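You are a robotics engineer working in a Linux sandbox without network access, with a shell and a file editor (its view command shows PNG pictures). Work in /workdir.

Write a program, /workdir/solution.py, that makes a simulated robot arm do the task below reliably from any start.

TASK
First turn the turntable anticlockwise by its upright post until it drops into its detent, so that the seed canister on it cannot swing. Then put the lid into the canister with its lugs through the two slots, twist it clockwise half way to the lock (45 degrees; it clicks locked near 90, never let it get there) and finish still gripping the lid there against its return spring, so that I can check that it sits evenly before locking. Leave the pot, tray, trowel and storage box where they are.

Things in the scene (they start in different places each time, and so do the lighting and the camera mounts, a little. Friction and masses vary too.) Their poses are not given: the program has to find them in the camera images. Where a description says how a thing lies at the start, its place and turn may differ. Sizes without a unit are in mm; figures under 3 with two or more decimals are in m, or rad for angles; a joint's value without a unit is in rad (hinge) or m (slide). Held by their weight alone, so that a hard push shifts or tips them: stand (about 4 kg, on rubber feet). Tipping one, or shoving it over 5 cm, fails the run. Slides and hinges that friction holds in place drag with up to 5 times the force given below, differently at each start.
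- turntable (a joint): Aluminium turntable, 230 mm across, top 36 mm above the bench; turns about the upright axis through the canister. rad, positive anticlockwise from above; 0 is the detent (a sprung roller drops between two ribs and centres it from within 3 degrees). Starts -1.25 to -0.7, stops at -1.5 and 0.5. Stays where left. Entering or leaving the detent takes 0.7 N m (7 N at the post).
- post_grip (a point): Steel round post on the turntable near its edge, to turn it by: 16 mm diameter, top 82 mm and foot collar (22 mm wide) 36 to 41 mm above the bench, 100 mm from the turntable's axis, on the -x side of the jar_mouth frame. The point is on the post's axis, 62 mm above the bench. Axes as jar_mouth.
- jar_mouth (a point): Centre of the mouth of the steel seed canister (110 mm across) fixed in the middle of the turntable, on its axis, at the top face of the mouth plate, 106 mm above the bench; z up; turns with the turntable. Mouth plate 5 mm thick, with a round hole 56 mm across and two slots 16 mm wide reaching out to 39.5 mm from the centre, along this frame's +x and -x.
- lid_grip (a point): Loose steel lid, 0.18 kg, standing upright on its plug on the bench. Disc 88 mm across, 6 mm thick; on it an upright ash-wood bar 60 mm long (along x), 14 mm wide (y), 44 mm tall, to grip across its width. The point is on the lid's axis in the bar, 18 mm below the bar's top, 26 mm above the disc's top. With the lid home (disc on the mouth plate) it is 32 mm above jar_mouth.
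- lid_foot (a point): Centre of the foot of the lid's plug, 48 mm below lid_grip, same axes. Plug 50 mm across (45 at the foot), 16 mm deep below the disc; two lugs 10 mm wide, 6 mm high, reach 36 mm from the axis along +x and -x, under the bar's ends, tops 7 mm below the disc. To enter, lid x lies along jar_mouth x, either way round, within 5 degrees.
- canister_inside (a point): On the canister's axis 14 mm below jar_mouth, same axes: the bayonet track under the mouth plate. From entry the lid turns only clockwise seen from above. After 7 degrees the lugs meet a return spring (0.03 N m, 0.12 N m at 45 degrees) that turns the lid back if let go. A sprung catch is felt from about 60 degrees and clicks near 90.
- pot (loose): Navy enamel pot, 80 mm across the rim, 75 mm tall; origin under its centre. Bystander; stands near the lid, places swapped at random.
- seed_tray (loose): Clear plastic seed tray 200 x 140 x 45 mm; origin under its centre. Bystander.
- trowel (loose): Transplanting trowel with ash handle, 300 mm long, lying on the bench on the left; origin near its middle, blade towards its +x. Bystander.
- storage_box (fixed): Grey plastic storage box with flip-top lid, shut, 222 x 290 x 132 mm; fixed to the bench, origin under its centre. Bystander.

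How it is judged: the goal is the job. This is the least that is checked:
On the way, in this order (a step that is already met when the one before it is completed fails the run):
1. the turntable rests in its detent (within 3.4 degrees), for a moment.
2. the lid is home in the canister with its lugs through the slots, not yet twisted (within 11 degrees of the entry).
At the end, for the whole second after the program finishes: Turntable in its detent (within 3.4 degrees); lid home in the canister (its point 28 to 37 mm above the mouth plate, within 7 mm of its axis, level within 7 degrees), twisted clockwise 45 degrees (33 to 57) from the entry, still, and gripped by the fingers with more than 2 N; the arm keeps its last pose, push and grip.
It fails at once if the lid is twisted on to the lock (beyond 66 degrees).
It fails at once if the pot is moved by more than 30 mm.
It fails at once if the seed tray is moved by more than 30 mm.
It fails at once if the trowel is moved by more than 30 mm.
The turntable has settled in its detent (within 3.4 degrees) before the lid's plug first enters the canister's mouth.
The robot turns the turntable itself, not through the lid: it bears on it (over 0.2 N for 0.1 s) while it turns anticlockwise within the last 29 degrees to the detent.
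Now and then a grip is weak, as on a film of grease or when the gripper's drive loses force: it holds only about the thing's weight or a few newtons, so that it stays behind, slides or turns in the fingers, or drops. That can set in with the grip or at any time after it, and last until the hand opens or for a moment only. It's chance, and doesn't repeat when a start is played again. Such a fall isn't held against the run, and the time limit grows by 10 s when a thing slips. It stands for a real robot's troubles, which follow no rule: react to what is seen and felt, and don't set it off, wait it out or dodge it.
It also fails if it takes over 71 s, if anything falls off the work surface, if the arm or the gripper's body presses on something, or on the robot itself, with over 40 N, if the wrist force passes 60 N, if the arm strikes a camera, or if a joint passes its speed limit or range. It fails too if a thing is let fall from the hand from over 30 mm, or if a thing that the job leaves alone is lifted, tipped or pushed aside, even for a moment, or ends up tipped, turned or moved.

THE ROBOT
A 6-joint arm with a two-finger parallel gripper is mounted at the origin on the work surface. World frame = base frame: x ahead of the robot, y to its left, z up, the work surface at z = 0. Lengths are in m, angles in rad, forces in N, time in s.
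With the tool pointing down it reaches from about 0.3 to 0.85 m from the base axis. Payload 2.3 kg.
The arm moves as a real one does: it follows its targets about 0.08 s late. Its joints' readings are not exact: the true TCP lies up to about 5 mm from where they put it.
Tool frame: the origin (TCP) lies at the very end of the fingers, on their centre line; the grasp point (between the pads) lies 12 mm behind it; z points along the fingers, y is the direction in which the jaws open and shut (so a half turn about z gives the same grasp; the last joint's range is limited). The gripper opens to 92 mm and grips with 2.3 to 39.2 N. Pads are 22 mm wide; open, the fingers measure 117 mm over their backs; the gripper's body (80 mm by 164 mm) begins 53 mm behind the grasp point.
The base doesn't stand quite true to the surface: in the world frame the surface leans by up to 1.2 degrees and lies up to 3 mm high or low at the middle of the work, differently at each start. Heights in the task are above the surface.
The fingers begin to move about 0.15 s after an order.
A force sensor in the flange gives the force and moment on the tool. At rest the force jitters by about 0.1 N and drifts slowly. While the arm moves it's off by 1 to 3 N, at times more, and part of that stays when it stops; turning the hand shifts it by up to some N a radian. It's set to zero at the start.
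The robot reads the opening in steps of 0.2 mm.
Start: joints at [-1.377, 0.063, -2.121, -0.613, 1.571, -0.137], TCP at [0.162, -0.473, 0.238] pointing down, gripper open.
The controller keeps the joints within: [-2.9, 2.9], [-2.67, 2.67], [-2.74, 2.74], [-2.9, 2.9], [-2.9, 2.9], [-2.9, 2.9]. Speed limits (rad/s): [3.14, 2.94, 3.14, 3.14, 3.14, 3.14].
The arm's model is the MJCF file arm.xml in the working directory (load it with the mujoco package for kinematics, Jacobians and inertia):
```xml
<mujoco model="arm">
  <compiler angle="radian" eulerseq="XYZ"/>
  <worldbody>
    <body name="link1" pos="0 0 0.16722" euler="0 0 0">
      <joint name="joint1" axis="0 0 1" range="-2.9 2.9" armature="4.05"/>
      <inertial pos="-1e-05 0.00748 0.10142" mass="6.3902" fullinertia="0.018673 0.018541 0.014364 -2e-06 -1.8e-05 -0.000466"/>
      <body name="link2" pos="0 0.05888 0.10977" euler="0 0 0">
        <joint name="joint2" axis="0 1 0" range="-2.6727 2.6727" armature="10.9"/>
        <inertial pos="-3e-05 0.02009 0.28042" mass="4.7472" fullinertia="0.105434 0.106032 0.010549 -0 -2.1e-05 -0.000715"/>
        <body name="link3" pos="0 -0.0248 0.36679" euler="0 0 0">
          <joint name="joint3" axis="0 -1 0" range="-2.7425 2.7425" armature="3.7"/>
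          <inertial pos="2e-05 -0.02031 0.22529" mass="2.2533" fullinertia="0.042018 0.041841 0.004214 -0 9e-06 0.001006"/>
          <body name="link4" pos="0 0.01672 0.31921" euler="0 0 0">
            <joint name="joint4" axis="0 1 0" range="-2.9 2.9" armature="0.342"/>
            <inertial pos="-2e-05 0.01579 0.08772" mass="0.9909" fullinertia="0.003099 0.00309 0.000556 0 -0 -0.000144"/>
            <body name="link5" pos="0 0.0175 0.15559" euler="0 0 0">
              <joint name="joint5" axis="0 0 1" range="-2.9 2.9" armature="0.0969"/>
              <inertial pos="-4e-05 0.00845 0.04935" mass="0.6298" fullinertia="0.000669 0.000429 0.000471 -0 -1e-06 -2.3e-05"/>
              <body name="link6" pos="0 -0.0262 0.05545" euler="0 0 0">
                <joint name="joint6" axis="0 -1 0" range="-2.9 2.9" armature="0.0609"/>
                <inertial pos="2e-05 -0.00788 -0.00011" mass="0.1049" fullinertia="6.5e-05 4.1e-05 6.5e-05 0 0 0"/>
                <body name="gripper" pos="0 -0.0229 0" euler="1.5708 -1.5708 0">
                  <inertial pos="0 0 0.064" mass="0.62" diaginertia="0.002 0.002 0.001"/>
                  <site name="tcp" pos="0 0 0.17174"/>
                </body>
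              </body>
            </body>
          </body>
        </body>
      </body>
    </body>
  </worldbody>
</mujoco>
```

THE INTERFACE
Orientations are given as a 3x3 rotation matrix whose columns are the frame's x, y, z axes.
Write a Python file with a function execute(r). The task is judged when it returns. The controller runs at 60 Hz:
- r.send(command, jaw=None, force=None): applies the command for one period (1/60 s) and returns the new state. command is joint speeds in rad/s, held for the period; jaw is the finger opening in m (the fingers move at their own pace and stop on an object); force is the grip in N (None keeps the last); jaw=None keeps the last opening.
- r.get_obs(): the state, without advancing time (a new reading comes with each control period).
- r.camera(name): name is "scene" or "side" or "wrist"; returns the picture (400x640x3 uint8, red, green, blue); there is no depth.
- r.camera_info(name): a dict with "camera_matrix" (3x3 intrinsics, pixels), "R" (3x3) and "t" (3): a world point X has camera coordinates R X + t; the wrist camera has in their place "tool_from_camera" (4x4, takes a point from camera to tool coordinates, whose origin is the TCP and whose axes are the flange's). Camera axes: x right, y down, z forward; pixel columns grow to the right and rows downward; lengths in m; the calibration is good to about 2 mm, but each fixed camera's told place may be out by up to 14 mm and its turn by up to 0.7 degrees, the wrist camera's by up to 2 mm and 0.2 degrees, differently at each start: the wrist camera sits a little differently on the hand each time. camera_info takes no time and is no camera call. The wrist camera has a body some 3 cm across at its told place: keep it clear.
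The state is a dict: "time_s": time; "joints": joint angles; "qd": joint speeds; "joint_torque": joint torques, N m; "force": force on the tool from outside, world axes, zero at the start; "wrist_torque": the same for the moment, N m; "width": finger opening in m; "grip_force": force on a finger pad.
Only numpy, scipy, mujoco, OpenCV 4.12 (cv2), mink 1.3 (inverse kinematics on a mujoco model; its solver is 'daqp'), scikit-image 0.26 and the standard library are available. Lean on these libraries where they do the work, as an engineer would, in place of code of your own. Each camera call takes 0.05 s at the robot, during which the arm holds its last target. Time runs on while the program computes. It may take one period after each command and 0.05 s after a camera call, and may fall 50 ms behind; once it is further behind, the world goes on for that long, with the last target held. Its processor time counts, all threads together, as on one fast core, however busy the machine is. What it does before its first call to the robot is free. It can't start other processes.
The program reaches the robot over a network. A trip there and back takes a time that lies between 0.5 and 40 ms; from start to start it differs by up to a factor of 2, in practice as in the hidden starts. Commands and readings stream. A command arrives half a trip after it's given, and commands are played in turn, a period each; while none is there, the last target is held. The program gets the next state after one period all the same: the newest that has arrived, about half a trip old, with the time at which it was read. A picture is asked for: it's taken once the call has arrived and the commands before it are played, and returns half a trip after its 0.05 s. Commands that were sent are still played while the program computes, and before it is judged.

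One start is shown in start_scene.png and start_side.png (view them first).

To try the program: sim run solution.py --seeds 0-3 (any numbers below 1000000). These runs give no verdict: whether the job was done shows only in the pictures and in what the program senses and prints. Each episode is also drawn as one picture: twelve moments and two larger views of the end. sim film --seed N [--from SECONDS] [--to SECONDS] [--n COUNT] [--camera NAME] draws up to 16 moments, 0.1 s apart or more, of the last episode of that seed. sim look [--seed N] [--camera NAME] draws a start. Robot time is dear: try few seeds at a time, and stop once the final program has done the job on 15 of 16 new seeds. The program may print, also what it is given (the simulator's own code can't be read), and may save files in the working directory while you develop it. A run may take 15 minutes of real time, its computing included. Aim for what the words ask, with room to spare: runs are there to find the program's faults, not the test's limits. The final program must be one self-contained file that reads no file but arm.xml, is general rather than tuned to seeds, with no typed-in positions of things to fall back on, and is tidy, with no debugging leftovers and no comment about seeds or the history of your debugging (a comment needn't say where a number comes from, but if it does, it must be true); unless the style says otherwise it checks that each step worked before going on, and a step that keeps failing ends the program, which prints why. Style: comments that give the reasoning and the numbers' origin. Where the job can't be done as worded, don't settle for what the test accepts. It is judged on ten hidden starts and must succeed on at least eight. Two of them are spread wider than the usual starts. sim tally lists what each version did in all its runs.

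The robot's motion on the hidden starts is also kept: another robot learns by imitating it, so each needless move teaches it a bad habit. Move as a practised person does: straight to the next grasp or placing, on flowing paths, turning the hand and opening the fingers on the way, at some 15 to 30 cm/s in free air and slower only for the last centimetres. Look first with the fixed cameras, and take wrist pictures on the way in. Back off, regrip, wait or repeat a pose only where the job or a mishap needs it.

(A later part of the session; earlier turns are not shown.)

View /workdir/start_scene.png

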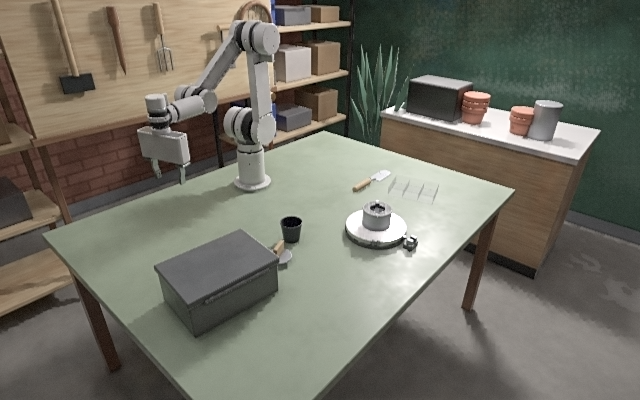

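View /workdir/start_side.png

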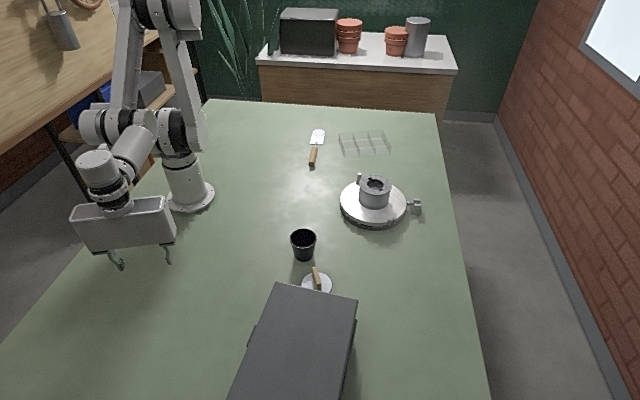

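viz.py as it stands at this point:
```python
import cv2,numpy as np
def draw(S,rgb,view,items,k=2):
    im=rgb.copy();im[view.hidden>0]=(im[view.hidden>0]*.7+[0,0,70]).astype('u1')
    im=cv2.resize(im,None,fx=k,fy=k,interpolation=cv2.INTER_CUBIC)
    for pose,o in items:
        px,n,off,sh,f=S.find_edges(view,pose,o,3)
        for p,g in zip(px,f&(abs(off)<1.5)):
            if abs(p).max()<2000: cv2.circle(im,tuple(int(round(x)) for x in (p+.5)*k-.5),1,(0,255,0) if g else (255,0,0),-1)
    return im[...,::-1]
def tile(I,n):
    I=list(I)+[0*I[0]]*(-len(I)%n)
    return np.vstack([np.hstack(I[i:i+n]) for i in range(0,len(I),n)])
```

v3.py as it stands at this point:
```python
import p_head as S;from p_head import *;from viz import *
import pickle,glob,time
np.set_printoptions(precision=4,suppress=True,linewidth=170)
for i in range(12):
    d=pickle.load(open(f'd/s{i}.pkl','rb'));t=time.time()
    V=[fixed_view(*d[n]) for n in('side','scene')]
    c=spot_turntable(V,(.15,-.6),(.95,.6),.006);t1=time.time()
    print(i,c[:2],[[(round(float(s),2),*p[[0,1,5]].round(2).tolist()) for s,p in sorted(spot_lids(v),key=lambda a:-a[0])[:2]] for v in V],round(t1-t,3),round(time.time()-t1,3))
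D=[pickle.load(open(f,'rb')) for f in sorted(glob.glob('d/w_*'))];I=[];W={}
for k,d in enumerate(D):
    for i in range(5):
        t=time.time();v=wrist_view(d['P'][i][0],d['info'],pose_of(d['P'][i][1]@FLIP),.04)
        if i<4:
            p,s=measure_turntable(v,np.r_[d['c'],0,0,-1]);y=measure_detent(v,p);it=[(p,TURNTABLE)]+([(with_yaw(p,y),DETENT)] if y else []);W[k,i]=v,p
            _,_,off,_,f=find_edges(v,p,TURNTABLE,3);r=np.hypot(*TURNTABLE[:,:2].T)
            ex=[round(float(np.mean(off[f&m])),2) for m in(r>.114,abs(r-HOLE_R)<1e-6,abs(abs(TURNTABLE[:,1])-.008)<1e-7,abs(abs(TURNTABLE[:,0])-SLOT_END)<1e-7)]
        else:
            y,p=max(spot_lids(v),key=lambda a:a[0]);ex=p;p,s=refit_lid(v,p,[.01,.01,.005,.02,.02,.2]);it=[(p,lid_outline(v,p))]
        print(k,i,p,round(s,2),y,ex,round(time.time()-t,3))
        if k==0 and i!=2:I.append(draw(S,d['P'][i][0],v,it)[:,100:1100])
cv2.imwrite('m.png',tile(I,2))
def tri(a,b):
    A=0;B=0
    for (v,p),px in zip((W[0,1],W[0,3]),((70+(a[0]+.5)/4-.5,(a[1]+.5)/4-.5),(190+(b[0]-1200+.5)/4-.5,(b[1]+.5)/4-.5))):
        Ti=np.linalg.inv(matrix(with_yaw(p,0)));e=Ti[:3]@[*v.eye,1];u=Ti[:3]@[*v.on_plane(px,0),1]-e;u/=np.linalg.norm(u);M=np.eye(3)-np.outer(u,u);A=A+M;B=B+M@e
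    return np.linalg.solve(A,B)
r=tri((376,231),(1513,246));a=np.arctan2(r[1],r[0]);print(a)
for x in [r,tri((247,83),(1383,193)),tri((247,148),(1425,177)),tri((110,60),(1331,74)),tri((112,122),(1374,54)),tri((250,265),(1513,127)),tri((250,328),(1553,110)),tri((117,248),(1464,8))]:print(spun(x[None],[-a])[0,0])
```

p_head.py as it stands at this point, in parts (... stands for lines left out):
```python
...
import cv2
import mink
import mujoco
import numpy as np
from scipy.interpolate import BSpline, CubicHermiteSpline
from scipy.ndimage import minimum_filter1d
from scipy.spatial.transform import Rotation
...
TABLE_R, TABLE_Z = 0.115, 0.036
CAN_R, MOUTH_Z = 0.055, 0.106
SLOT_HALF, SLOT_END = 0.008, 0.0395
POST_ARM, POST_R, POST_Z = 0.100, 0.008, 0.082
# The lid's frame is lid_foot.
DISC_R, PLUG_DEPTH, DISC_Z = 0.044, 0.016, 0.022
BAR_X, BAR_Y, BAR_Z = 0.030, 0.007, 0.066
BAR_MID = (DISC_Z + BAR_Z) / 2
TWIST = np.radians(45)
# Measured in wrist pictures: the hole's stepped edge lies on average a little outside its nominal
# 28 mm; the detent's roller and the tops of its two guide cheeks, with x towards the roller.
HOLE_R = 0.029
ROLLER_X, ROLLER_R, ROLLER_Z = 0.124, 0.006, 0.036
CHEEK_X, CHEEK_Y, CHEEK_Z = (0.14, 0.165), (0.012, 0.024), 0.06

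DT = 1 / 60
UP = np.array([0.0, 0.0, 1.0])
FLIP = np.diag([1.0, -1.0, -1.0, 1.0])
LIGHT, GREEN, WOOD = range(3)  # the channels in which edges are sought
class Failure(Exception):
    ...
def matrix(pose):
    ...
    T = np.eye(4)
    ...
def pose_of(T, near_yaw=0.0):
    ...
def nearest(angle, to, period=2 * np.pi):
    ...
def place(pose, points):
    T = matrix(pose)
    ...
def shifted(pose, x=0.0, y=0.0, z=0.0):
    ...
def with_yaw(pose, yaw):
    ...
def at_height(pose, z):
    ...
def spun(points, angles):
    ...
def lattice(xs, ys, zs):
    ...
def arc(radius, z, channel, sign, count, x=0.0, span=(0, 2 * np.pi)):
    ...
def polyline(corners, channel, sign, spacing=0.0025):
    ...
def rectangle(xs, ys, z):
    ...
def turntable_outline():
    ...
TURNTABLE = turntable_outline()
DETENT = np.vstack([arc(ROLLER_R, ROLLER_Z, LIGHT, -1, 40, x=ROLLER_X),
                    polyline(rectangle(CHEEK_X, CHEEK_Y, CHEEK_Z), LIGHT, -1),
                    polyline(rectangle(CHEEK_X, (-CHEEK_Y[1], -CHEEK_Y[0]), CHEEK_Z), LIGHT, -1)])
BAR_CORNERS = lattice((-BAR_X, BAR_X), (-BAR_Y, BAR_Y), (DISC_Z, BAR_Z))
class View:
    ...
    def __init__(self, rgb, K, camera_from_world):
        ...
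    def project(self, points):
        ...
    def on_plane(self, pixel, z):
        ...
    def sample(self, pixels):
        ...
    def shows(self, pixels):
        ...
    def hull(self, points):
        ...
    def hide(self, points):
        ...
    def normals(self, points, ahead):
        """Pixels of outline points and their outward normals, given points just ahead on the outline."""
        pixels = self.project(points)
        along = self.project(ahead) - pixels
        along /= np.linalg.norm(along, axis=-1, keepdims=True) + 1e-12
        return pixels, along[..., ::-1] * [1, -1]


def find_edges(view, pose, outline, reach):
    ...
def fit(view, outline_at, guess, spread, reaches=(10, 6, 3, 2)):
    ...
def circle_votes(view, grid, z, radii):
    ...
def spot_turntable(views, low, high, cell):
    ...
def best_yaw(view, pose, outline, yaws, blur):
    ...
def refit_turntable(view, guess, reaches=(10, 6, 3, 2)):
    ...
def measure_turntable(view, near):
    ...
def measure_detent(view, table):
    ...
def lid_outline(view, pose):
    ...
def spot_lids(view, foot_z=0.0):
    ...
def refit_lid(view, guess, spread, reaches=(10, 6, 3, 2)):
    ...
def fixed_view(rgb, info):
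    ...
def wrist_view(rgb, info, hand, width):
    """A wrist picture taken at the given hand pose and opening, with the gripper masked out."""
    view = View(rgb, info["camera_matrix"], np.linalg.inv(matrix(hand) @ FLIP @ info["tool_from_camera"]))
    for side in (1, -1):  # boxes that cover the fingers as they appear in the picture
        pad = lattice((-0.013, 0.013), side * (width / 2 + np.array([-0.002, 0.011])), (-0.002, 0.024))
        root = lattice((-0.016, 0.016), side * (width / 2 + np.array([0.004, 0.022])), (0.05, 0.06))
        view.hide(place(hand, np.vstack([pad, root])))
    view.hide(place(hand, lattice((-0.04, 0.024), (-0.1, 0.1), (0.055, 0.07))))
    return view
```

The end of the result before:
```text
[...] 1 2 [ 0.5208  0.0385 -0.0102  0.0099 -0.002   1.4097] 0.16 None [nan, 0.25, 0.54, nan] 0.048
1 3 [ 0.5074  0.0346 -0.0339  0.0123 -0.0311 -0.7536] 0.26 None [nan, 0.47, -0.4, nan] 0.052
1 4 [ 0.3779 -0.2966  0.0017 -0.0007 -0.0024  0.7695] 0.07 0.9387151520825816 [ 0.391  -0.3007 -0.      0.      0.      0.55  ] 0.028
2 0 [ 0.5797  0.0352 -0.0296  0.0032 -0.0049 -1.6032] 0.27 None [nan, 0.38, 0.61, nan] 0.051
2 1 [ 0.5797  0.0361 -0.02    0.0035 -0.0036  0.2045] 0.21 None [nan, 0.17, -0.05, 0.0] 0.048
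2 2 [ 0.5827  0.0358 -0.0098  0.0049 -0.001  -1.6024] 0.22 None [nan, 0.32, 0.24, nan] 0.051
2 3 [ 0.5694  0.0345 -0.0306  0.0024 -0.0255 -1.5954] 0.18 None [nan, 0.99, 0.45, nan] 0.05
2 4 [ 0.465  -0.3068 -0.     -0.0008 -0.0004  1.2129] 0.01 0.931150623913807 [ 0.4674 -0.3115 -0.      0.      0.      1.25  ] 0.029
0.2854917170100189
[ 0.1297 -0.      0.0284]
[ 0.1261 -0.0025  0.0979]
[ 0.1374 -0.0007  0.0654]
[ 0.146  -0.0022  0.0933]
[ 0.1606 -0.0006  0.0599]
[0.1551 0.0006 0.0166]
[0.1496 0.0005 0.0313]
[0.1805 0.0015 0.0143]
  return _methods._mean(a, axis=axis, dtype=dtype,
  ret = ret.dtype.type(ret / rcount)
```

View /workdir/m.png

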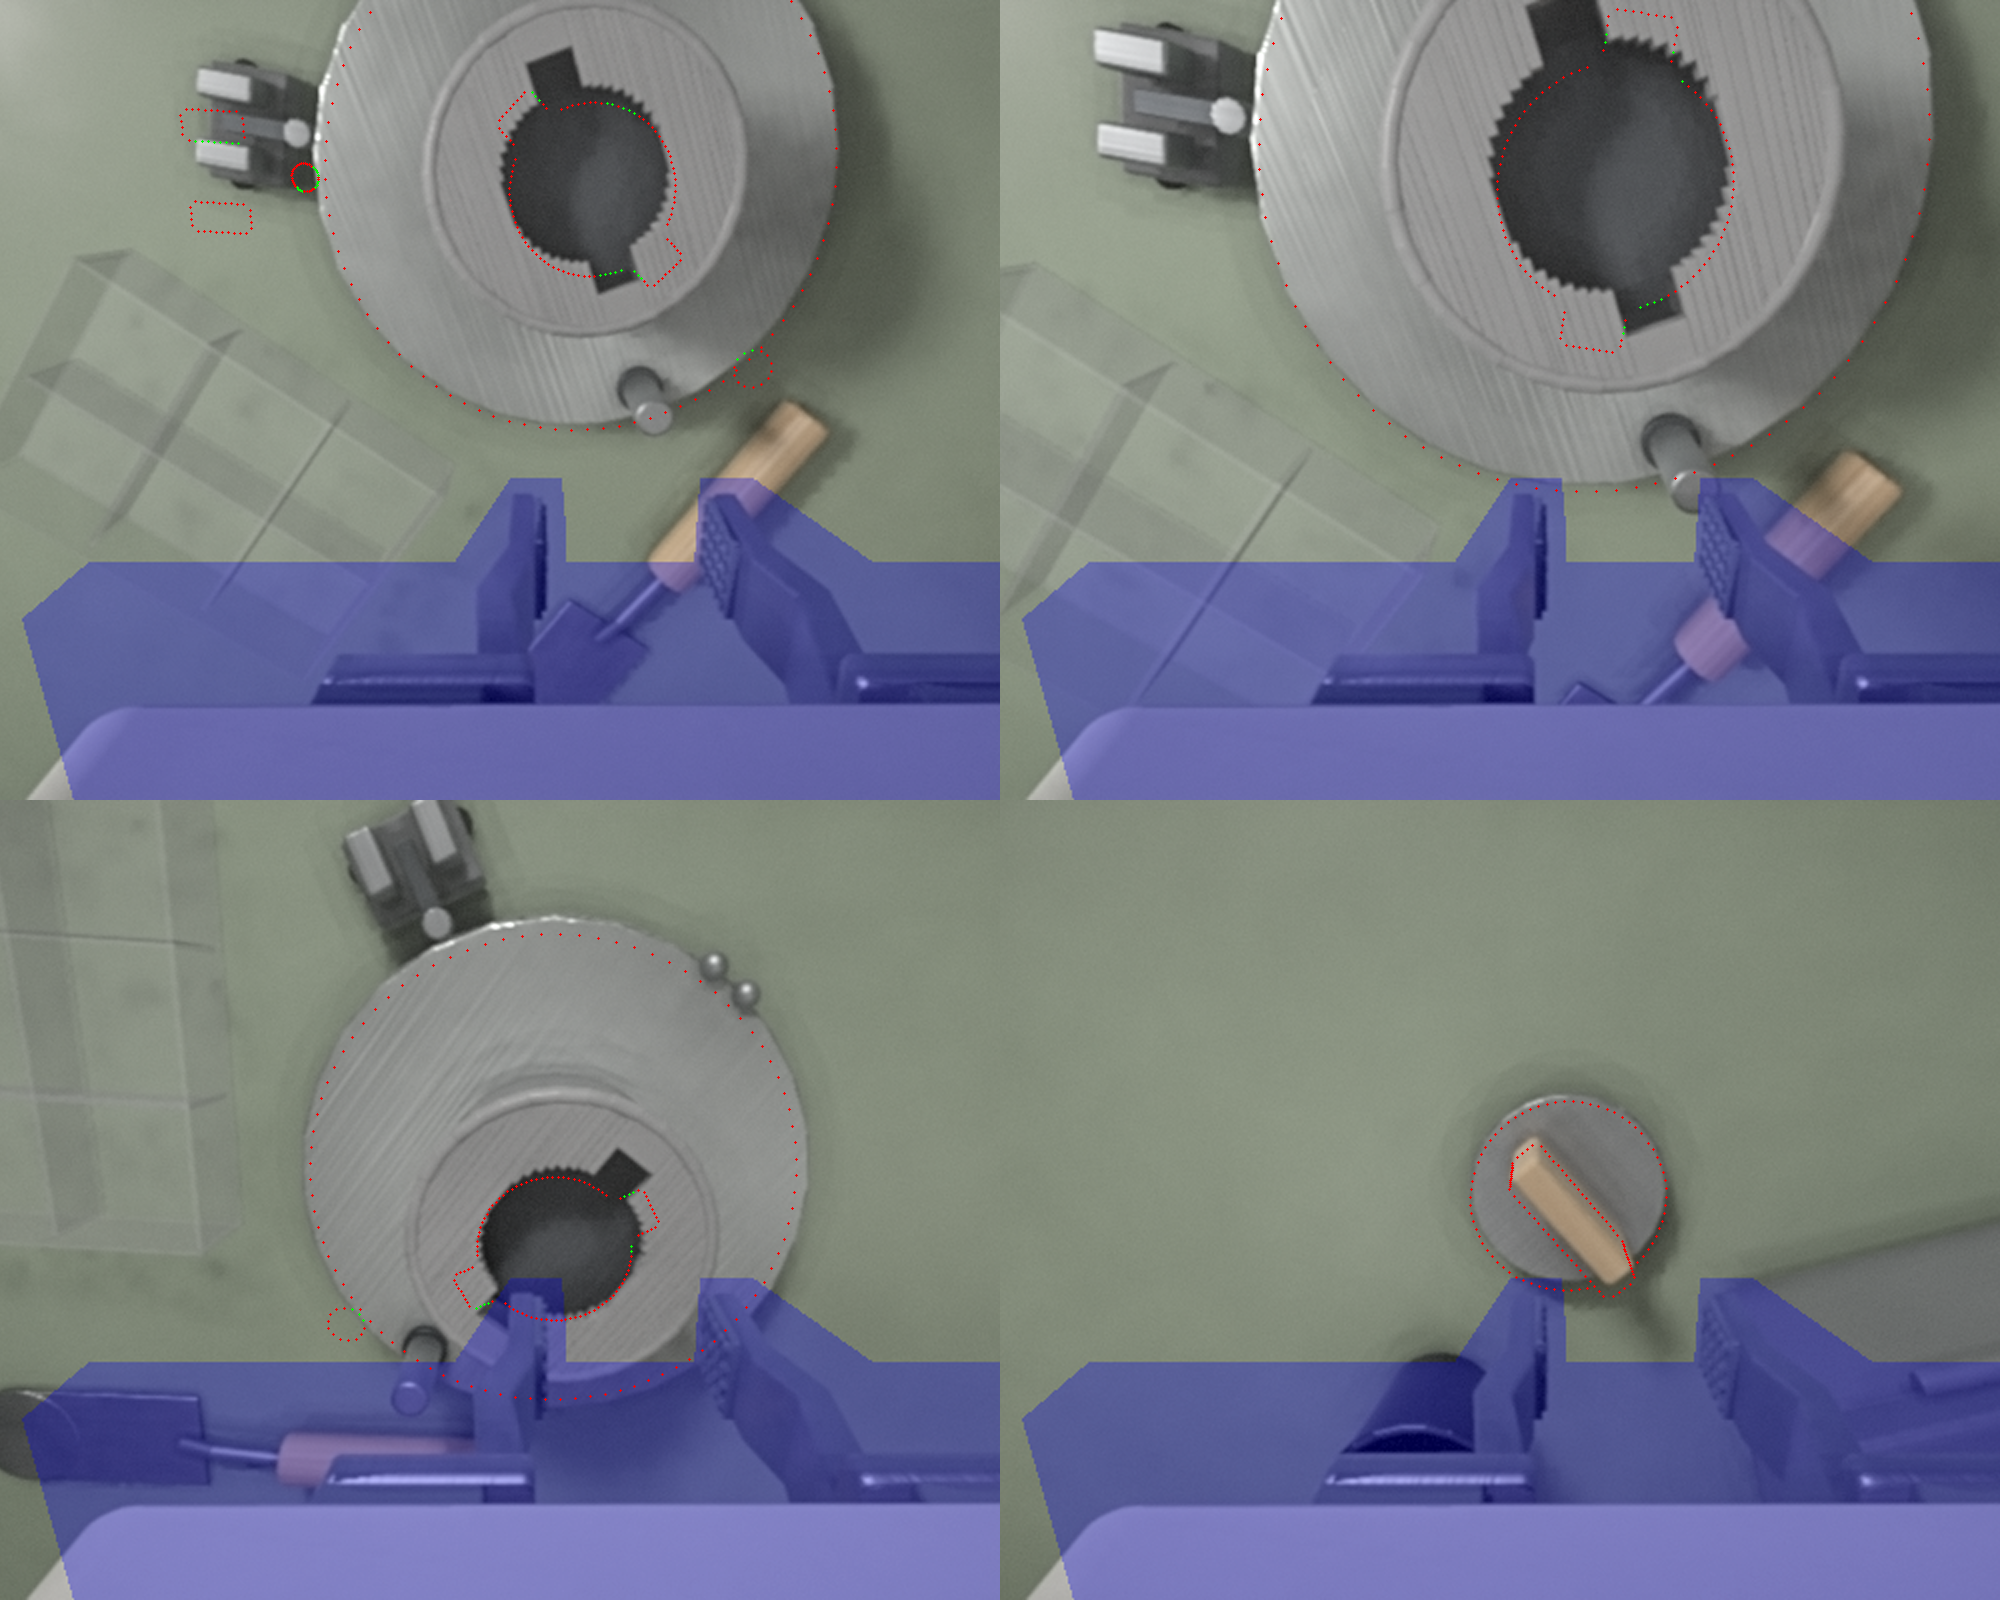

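```bash
cd /workdir; sed -i 's/along\[..., ::-1\] \* \[1, -1\]/along[..., ::-1] * [-1, 1]/; s/lattice((-0.04, 0.024), (-0.1, 0.1), (0.055, 0.07))/lattice((-0.04, 0.016), (-0.09, 0.09), (0.055, 0.064))/' p_head.py; python3 v3.py 2>&1 | tail -n +13; cat > v4.py <<'E'
from p_head import *;from viz import *;import pickle
I=[]
for i in (0,3,4,8,10,11):
    d=pickle.load(open(f'd/s{i}.pkl','rb'));im=d['side'][0][110:330,230:450];f=cv2.GaussianBlur(im.astype('f4'),(0,0),.7);R,G,B=cv2.split(f);T=R+G+B+30
    g=lambda x:np.dstack([np.clip(x*255,0,255).astype('u1')]*3)
    I.append(cv2.resize(np.vstack([im[...,::-1],g((2*G-R-B)/T*10),g((R-G)/T*16),g((R-B)/T*6)]),None,fx=1.5,fy=1.5))
cv2.imwrite('m2.png',np.hstack(I))
E
python3 v4.py
```

View /workdir/m.png

View /workdir/m2.png

```text
0 0 [ 0.4853  0.2246  0.0004  0.0029  0.0118 -0.7712] 0.89 0.31376575563768927 [0.39, -0.9, -0.51, -0.09] 0.051
0 1 [ 0.4849  0.2247  0.0004  0.0057  0.0153 -0.7721] 0.71 0.3098508442892627 [0.4, -1.16, -0.6, -0.23] 0.043
0 2 [ 0.4835  0.2252  0.0002  0.0039  0.0178 -0.7682] 0.92 None [0.11, -0.5, -0.42, 0.56] 0.044
0 3 [ 0.4831  0.2256  0.      0.0034  0.0068 -0.7744] 0.72 0.3075952579883606 [0.45, -1.36, -0.69, 0.16] 0.041
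0 4 [ 0.6156 -0.3011 -0.0028 -0.0047  0.0047  0.709 ] 0.98 0.7946009339664359 [ 0.6125 -0.3009 -0.      0.      0.      0.7   ] 0.023
1 0 [ 0.5182  0.041   0.0005  0.0196  0.0084 -1.2058] 0.86 None [0.33, -0.9, -0.66, 0.33] 0.044
1 1 [ 0.5181  0.0406  0.0014  0.014   0.0052 -1.2127] 0.89 None [0.05, -0.55, -0.33, 0.26] 0.038
1 2 [ 0.5168  0.0404  0.0022  0.0114  0.0093 -1.22  ] 0.79 None [0.24, -1.27, -0.23, -0.55] 0.041
1 3 [ 0.5167  0.0411  0.0022  0.012  -0.0041 -1.2145] 0.87 None [0.32, -0.87, -0.48, -0.36] 0.043
1 4 [ 0.3913 -0.2994 -0.0017 -0.0004  0.007   0.5325] 1.0 0.9387151520825816 [ 0.391  -0.3007 -0.      0.      0.      0.55  ] 0.023
2 0 [ 0.5805  0.0411  0.0029  0.0303 -0.0073  1.9965] 0.84 None [0.64, -0.85, -0.58, -0.03] 0.039
2 1 [ 0.5804  0.04    0.0047  0.0212 -0.0096 -1.1497] 0.83 None [0.2, -0.56, -0.84, 0.27] 0.04
2 2 [ 0.5804  0.0388  0.0056  0.0136 -0.0018 -1.1452] 0.77 None [0.26, -1.23, -0.3, -1.11] 0.041
2 3 [ 0.5804  0.0395  0.0059  0.0134 -0.0163 -1.1414] 0.84 None [0.34, -1.0, -0.43, -0.57] 0.041
2 4 [ 0.4687 -0.3106 -0.0015  0.0063 -0.0043  1.2747] 0.87 0.931150623913807 [ 0.4674 -0.3115 -0.      0.      0.      1.25  ] 0.024
0.30813712296472323
[0.1232 0.     0.0374]
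[ 0.1201 -0.0014  0.1006]
[ 0.1307 -0.0004  0.0712]
[ 0.1387 -0.0016  0.0974]
[ 0.1522 -0.0009  0.0675]
[ 0.1454 -0.0002  0.0322]
[0.1387 0.     0.0497]
[0.1681 0.     0.0323]
```

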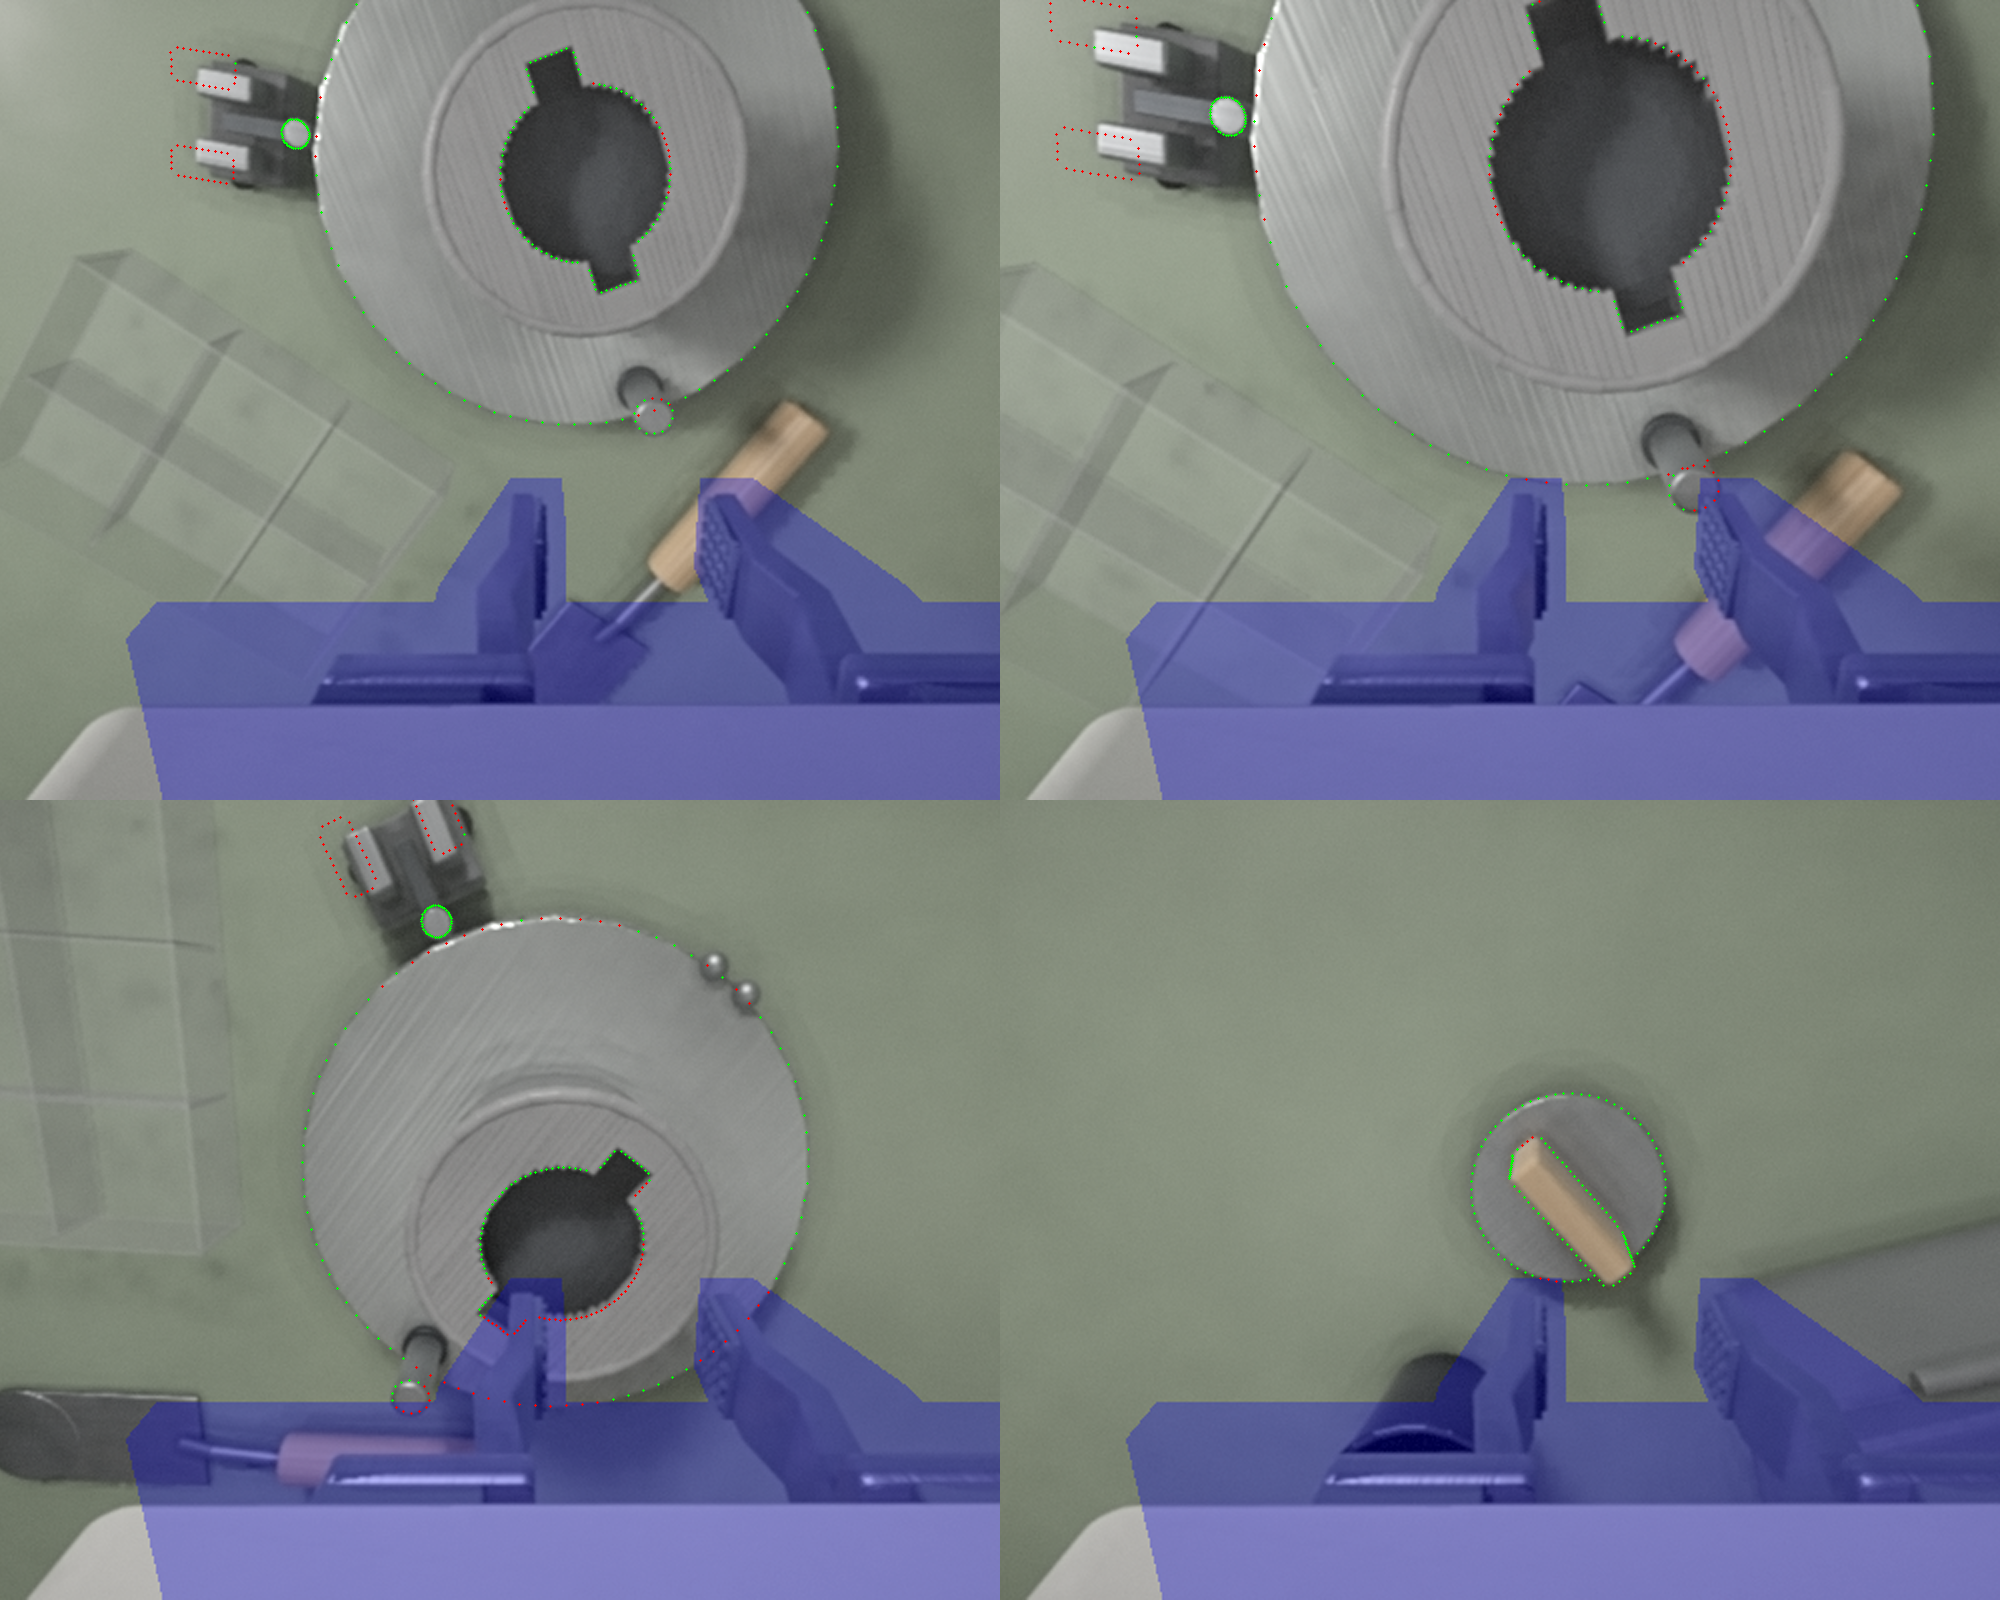

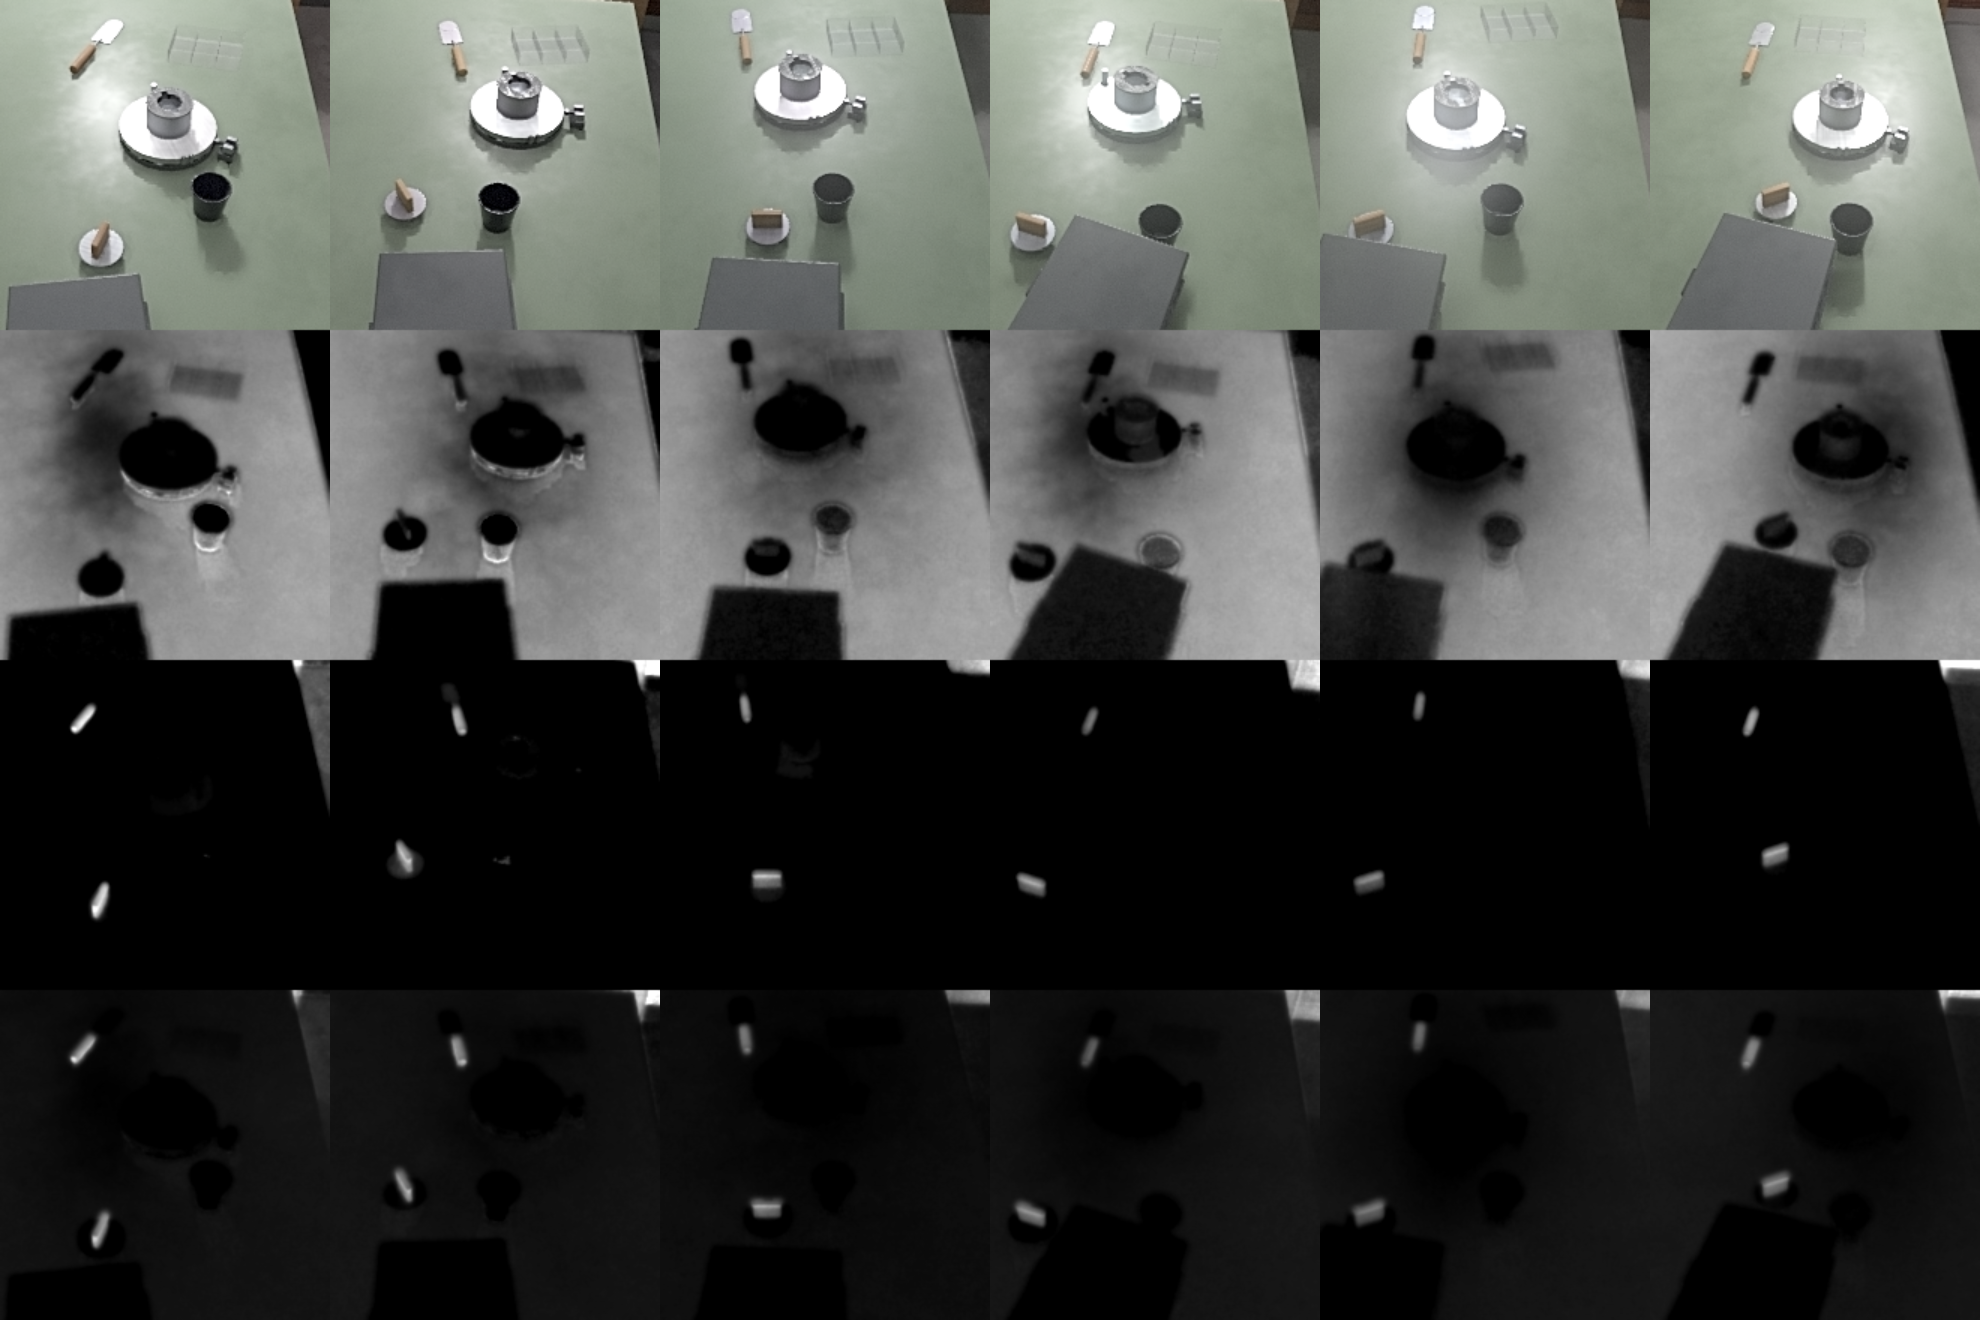

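```bash
cd /workdir; python3 - <<'E'
s=open('v3.py').read()
s=s[:s.index('for x in [r,')]+"for x in [r,tri((247,83),(1553,110)),tri((247,148),(1513,127)),tri((112,122),(1464,8)),tri((250,265),(1425,177)),tri((250,328),(1383,193)),tri((117,248),(1374,54)),tri((117,305),(1331,74))]:print(spun(x[None],[-a])[0,0])\n"
open('v3.py','w').write(s)
E
sed -i 's/^HOLE_R = 0.029/HOLE_R = 0.028/' p_head.py; python3 v3.py 2>&1 | tail -n 24
```

```text
0 0 [ 0.4857  0.2244  0.0015 -0.0014  0.009  -0.7711] 0.94 0.31193973867763325 [0.03, 0.41, -0.57, -0.38] 0.036
0 1 [ 0.4854  0.2244  0.0016 -0.0002  0.0119 -0.7697] 0.9 0.31132400394628834 [-0.1, 0.47, -0.77, -0.68] 0.045
0 2 [ 0.484   0.2251  0.0015  0.0024  0.0133 -0.7685] 0.83 None [-0.34, 0.98, -0.51, 0.07] 0.039
0 3 [ 0.4833  0.2256  0.0001  0.0006  0.0127 -0.7712] 0.91 0.30776420321984965 [0.27, -0.17, -1.0, -0.27] 0.039
0 4 [ 0.6156 -0.3011 -0.0028 -0.0047  0.0047  0.709 ] 0.98 0.7946009339664359 [ 0.6125 -0.3009 -0.      0.      0.      0.7   ] 0.026
1 0 [ 0.5185  0.0406  0.0018  0.0094  0.0033 -1.2052] 0.94 None [0.11, 0.21, -0.68, -0.77] 0.052
1 1 [ 0.5182  0.0405  0.0017  0.0086  0.0015 -1.2157] 0.86 None [-0.02, 0.76, -0.32, -0.98] 0.037
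1 2 [ 0.5167  0.0405  0.0022  0.0062  0.0037 -1.2151] 0.85 None [0.15, -0.05, -0.35, -2.16] 0.037
1 3 [ 0.5166  0.0412  0.0026  0.0105  0.0018 -1.2156] 0.89 None [0.06, 0.17, -0.63, -0.48] 0.034
1 4 [ 0.3913 -0.2994 -0.0017 -0.0004  0.007   0.5325] 1.0 0.9387151520825816 [ 0.391  -0.3007 -0.      0.      0.      0.55  ] 0.022
2 0 [ 0.5808  0.04    0.0054  0.0154 -0.0094  1.9939] 0.96 None [0.09, 0.21, -0.69, -0.89] 0.035
2 1 [ 0.5805  0.0397  0.0055  0.0135 -0.0113 -1.1463] 0.78 None [-0.0, 0.69, -0.86, -0.84] 0.031
2 2 [ 0.5806  0.0388  0.0062  0.0102 -0.009  -1.1458] 0.89 None [0.08, 0.19, -0.48, -1.78] 0.033
2 3 [ 0.5804  0.0395  0.0063  0.0135 -0.0105 -1.1392] 0.92 None [0.08, -0.08, -0.57, -0.75] 0.034
2 4 [ 0.4687 -0.3106 -0.0015  0.0063 -0.0043  1.2747] 0.87 0.931150623913807 [ 0.4674 -0.3115 -0.      0.      0.      1.25  ] 0.023
0.3099937340286757
[ 0.1232 -0.      0.0356]
[ 0.1411 -0.0184  0.0418]
[ 0.1421 -0.0095  0.0397]
[ 0.1649 -0.0099  0.0381]
[0.1399 0.0091 0.044 ]
[0.1413 0.0187 0.0411]
[0.1646 0.0094 0.0386]
[0.1647 0.0186 0.039 ]
```

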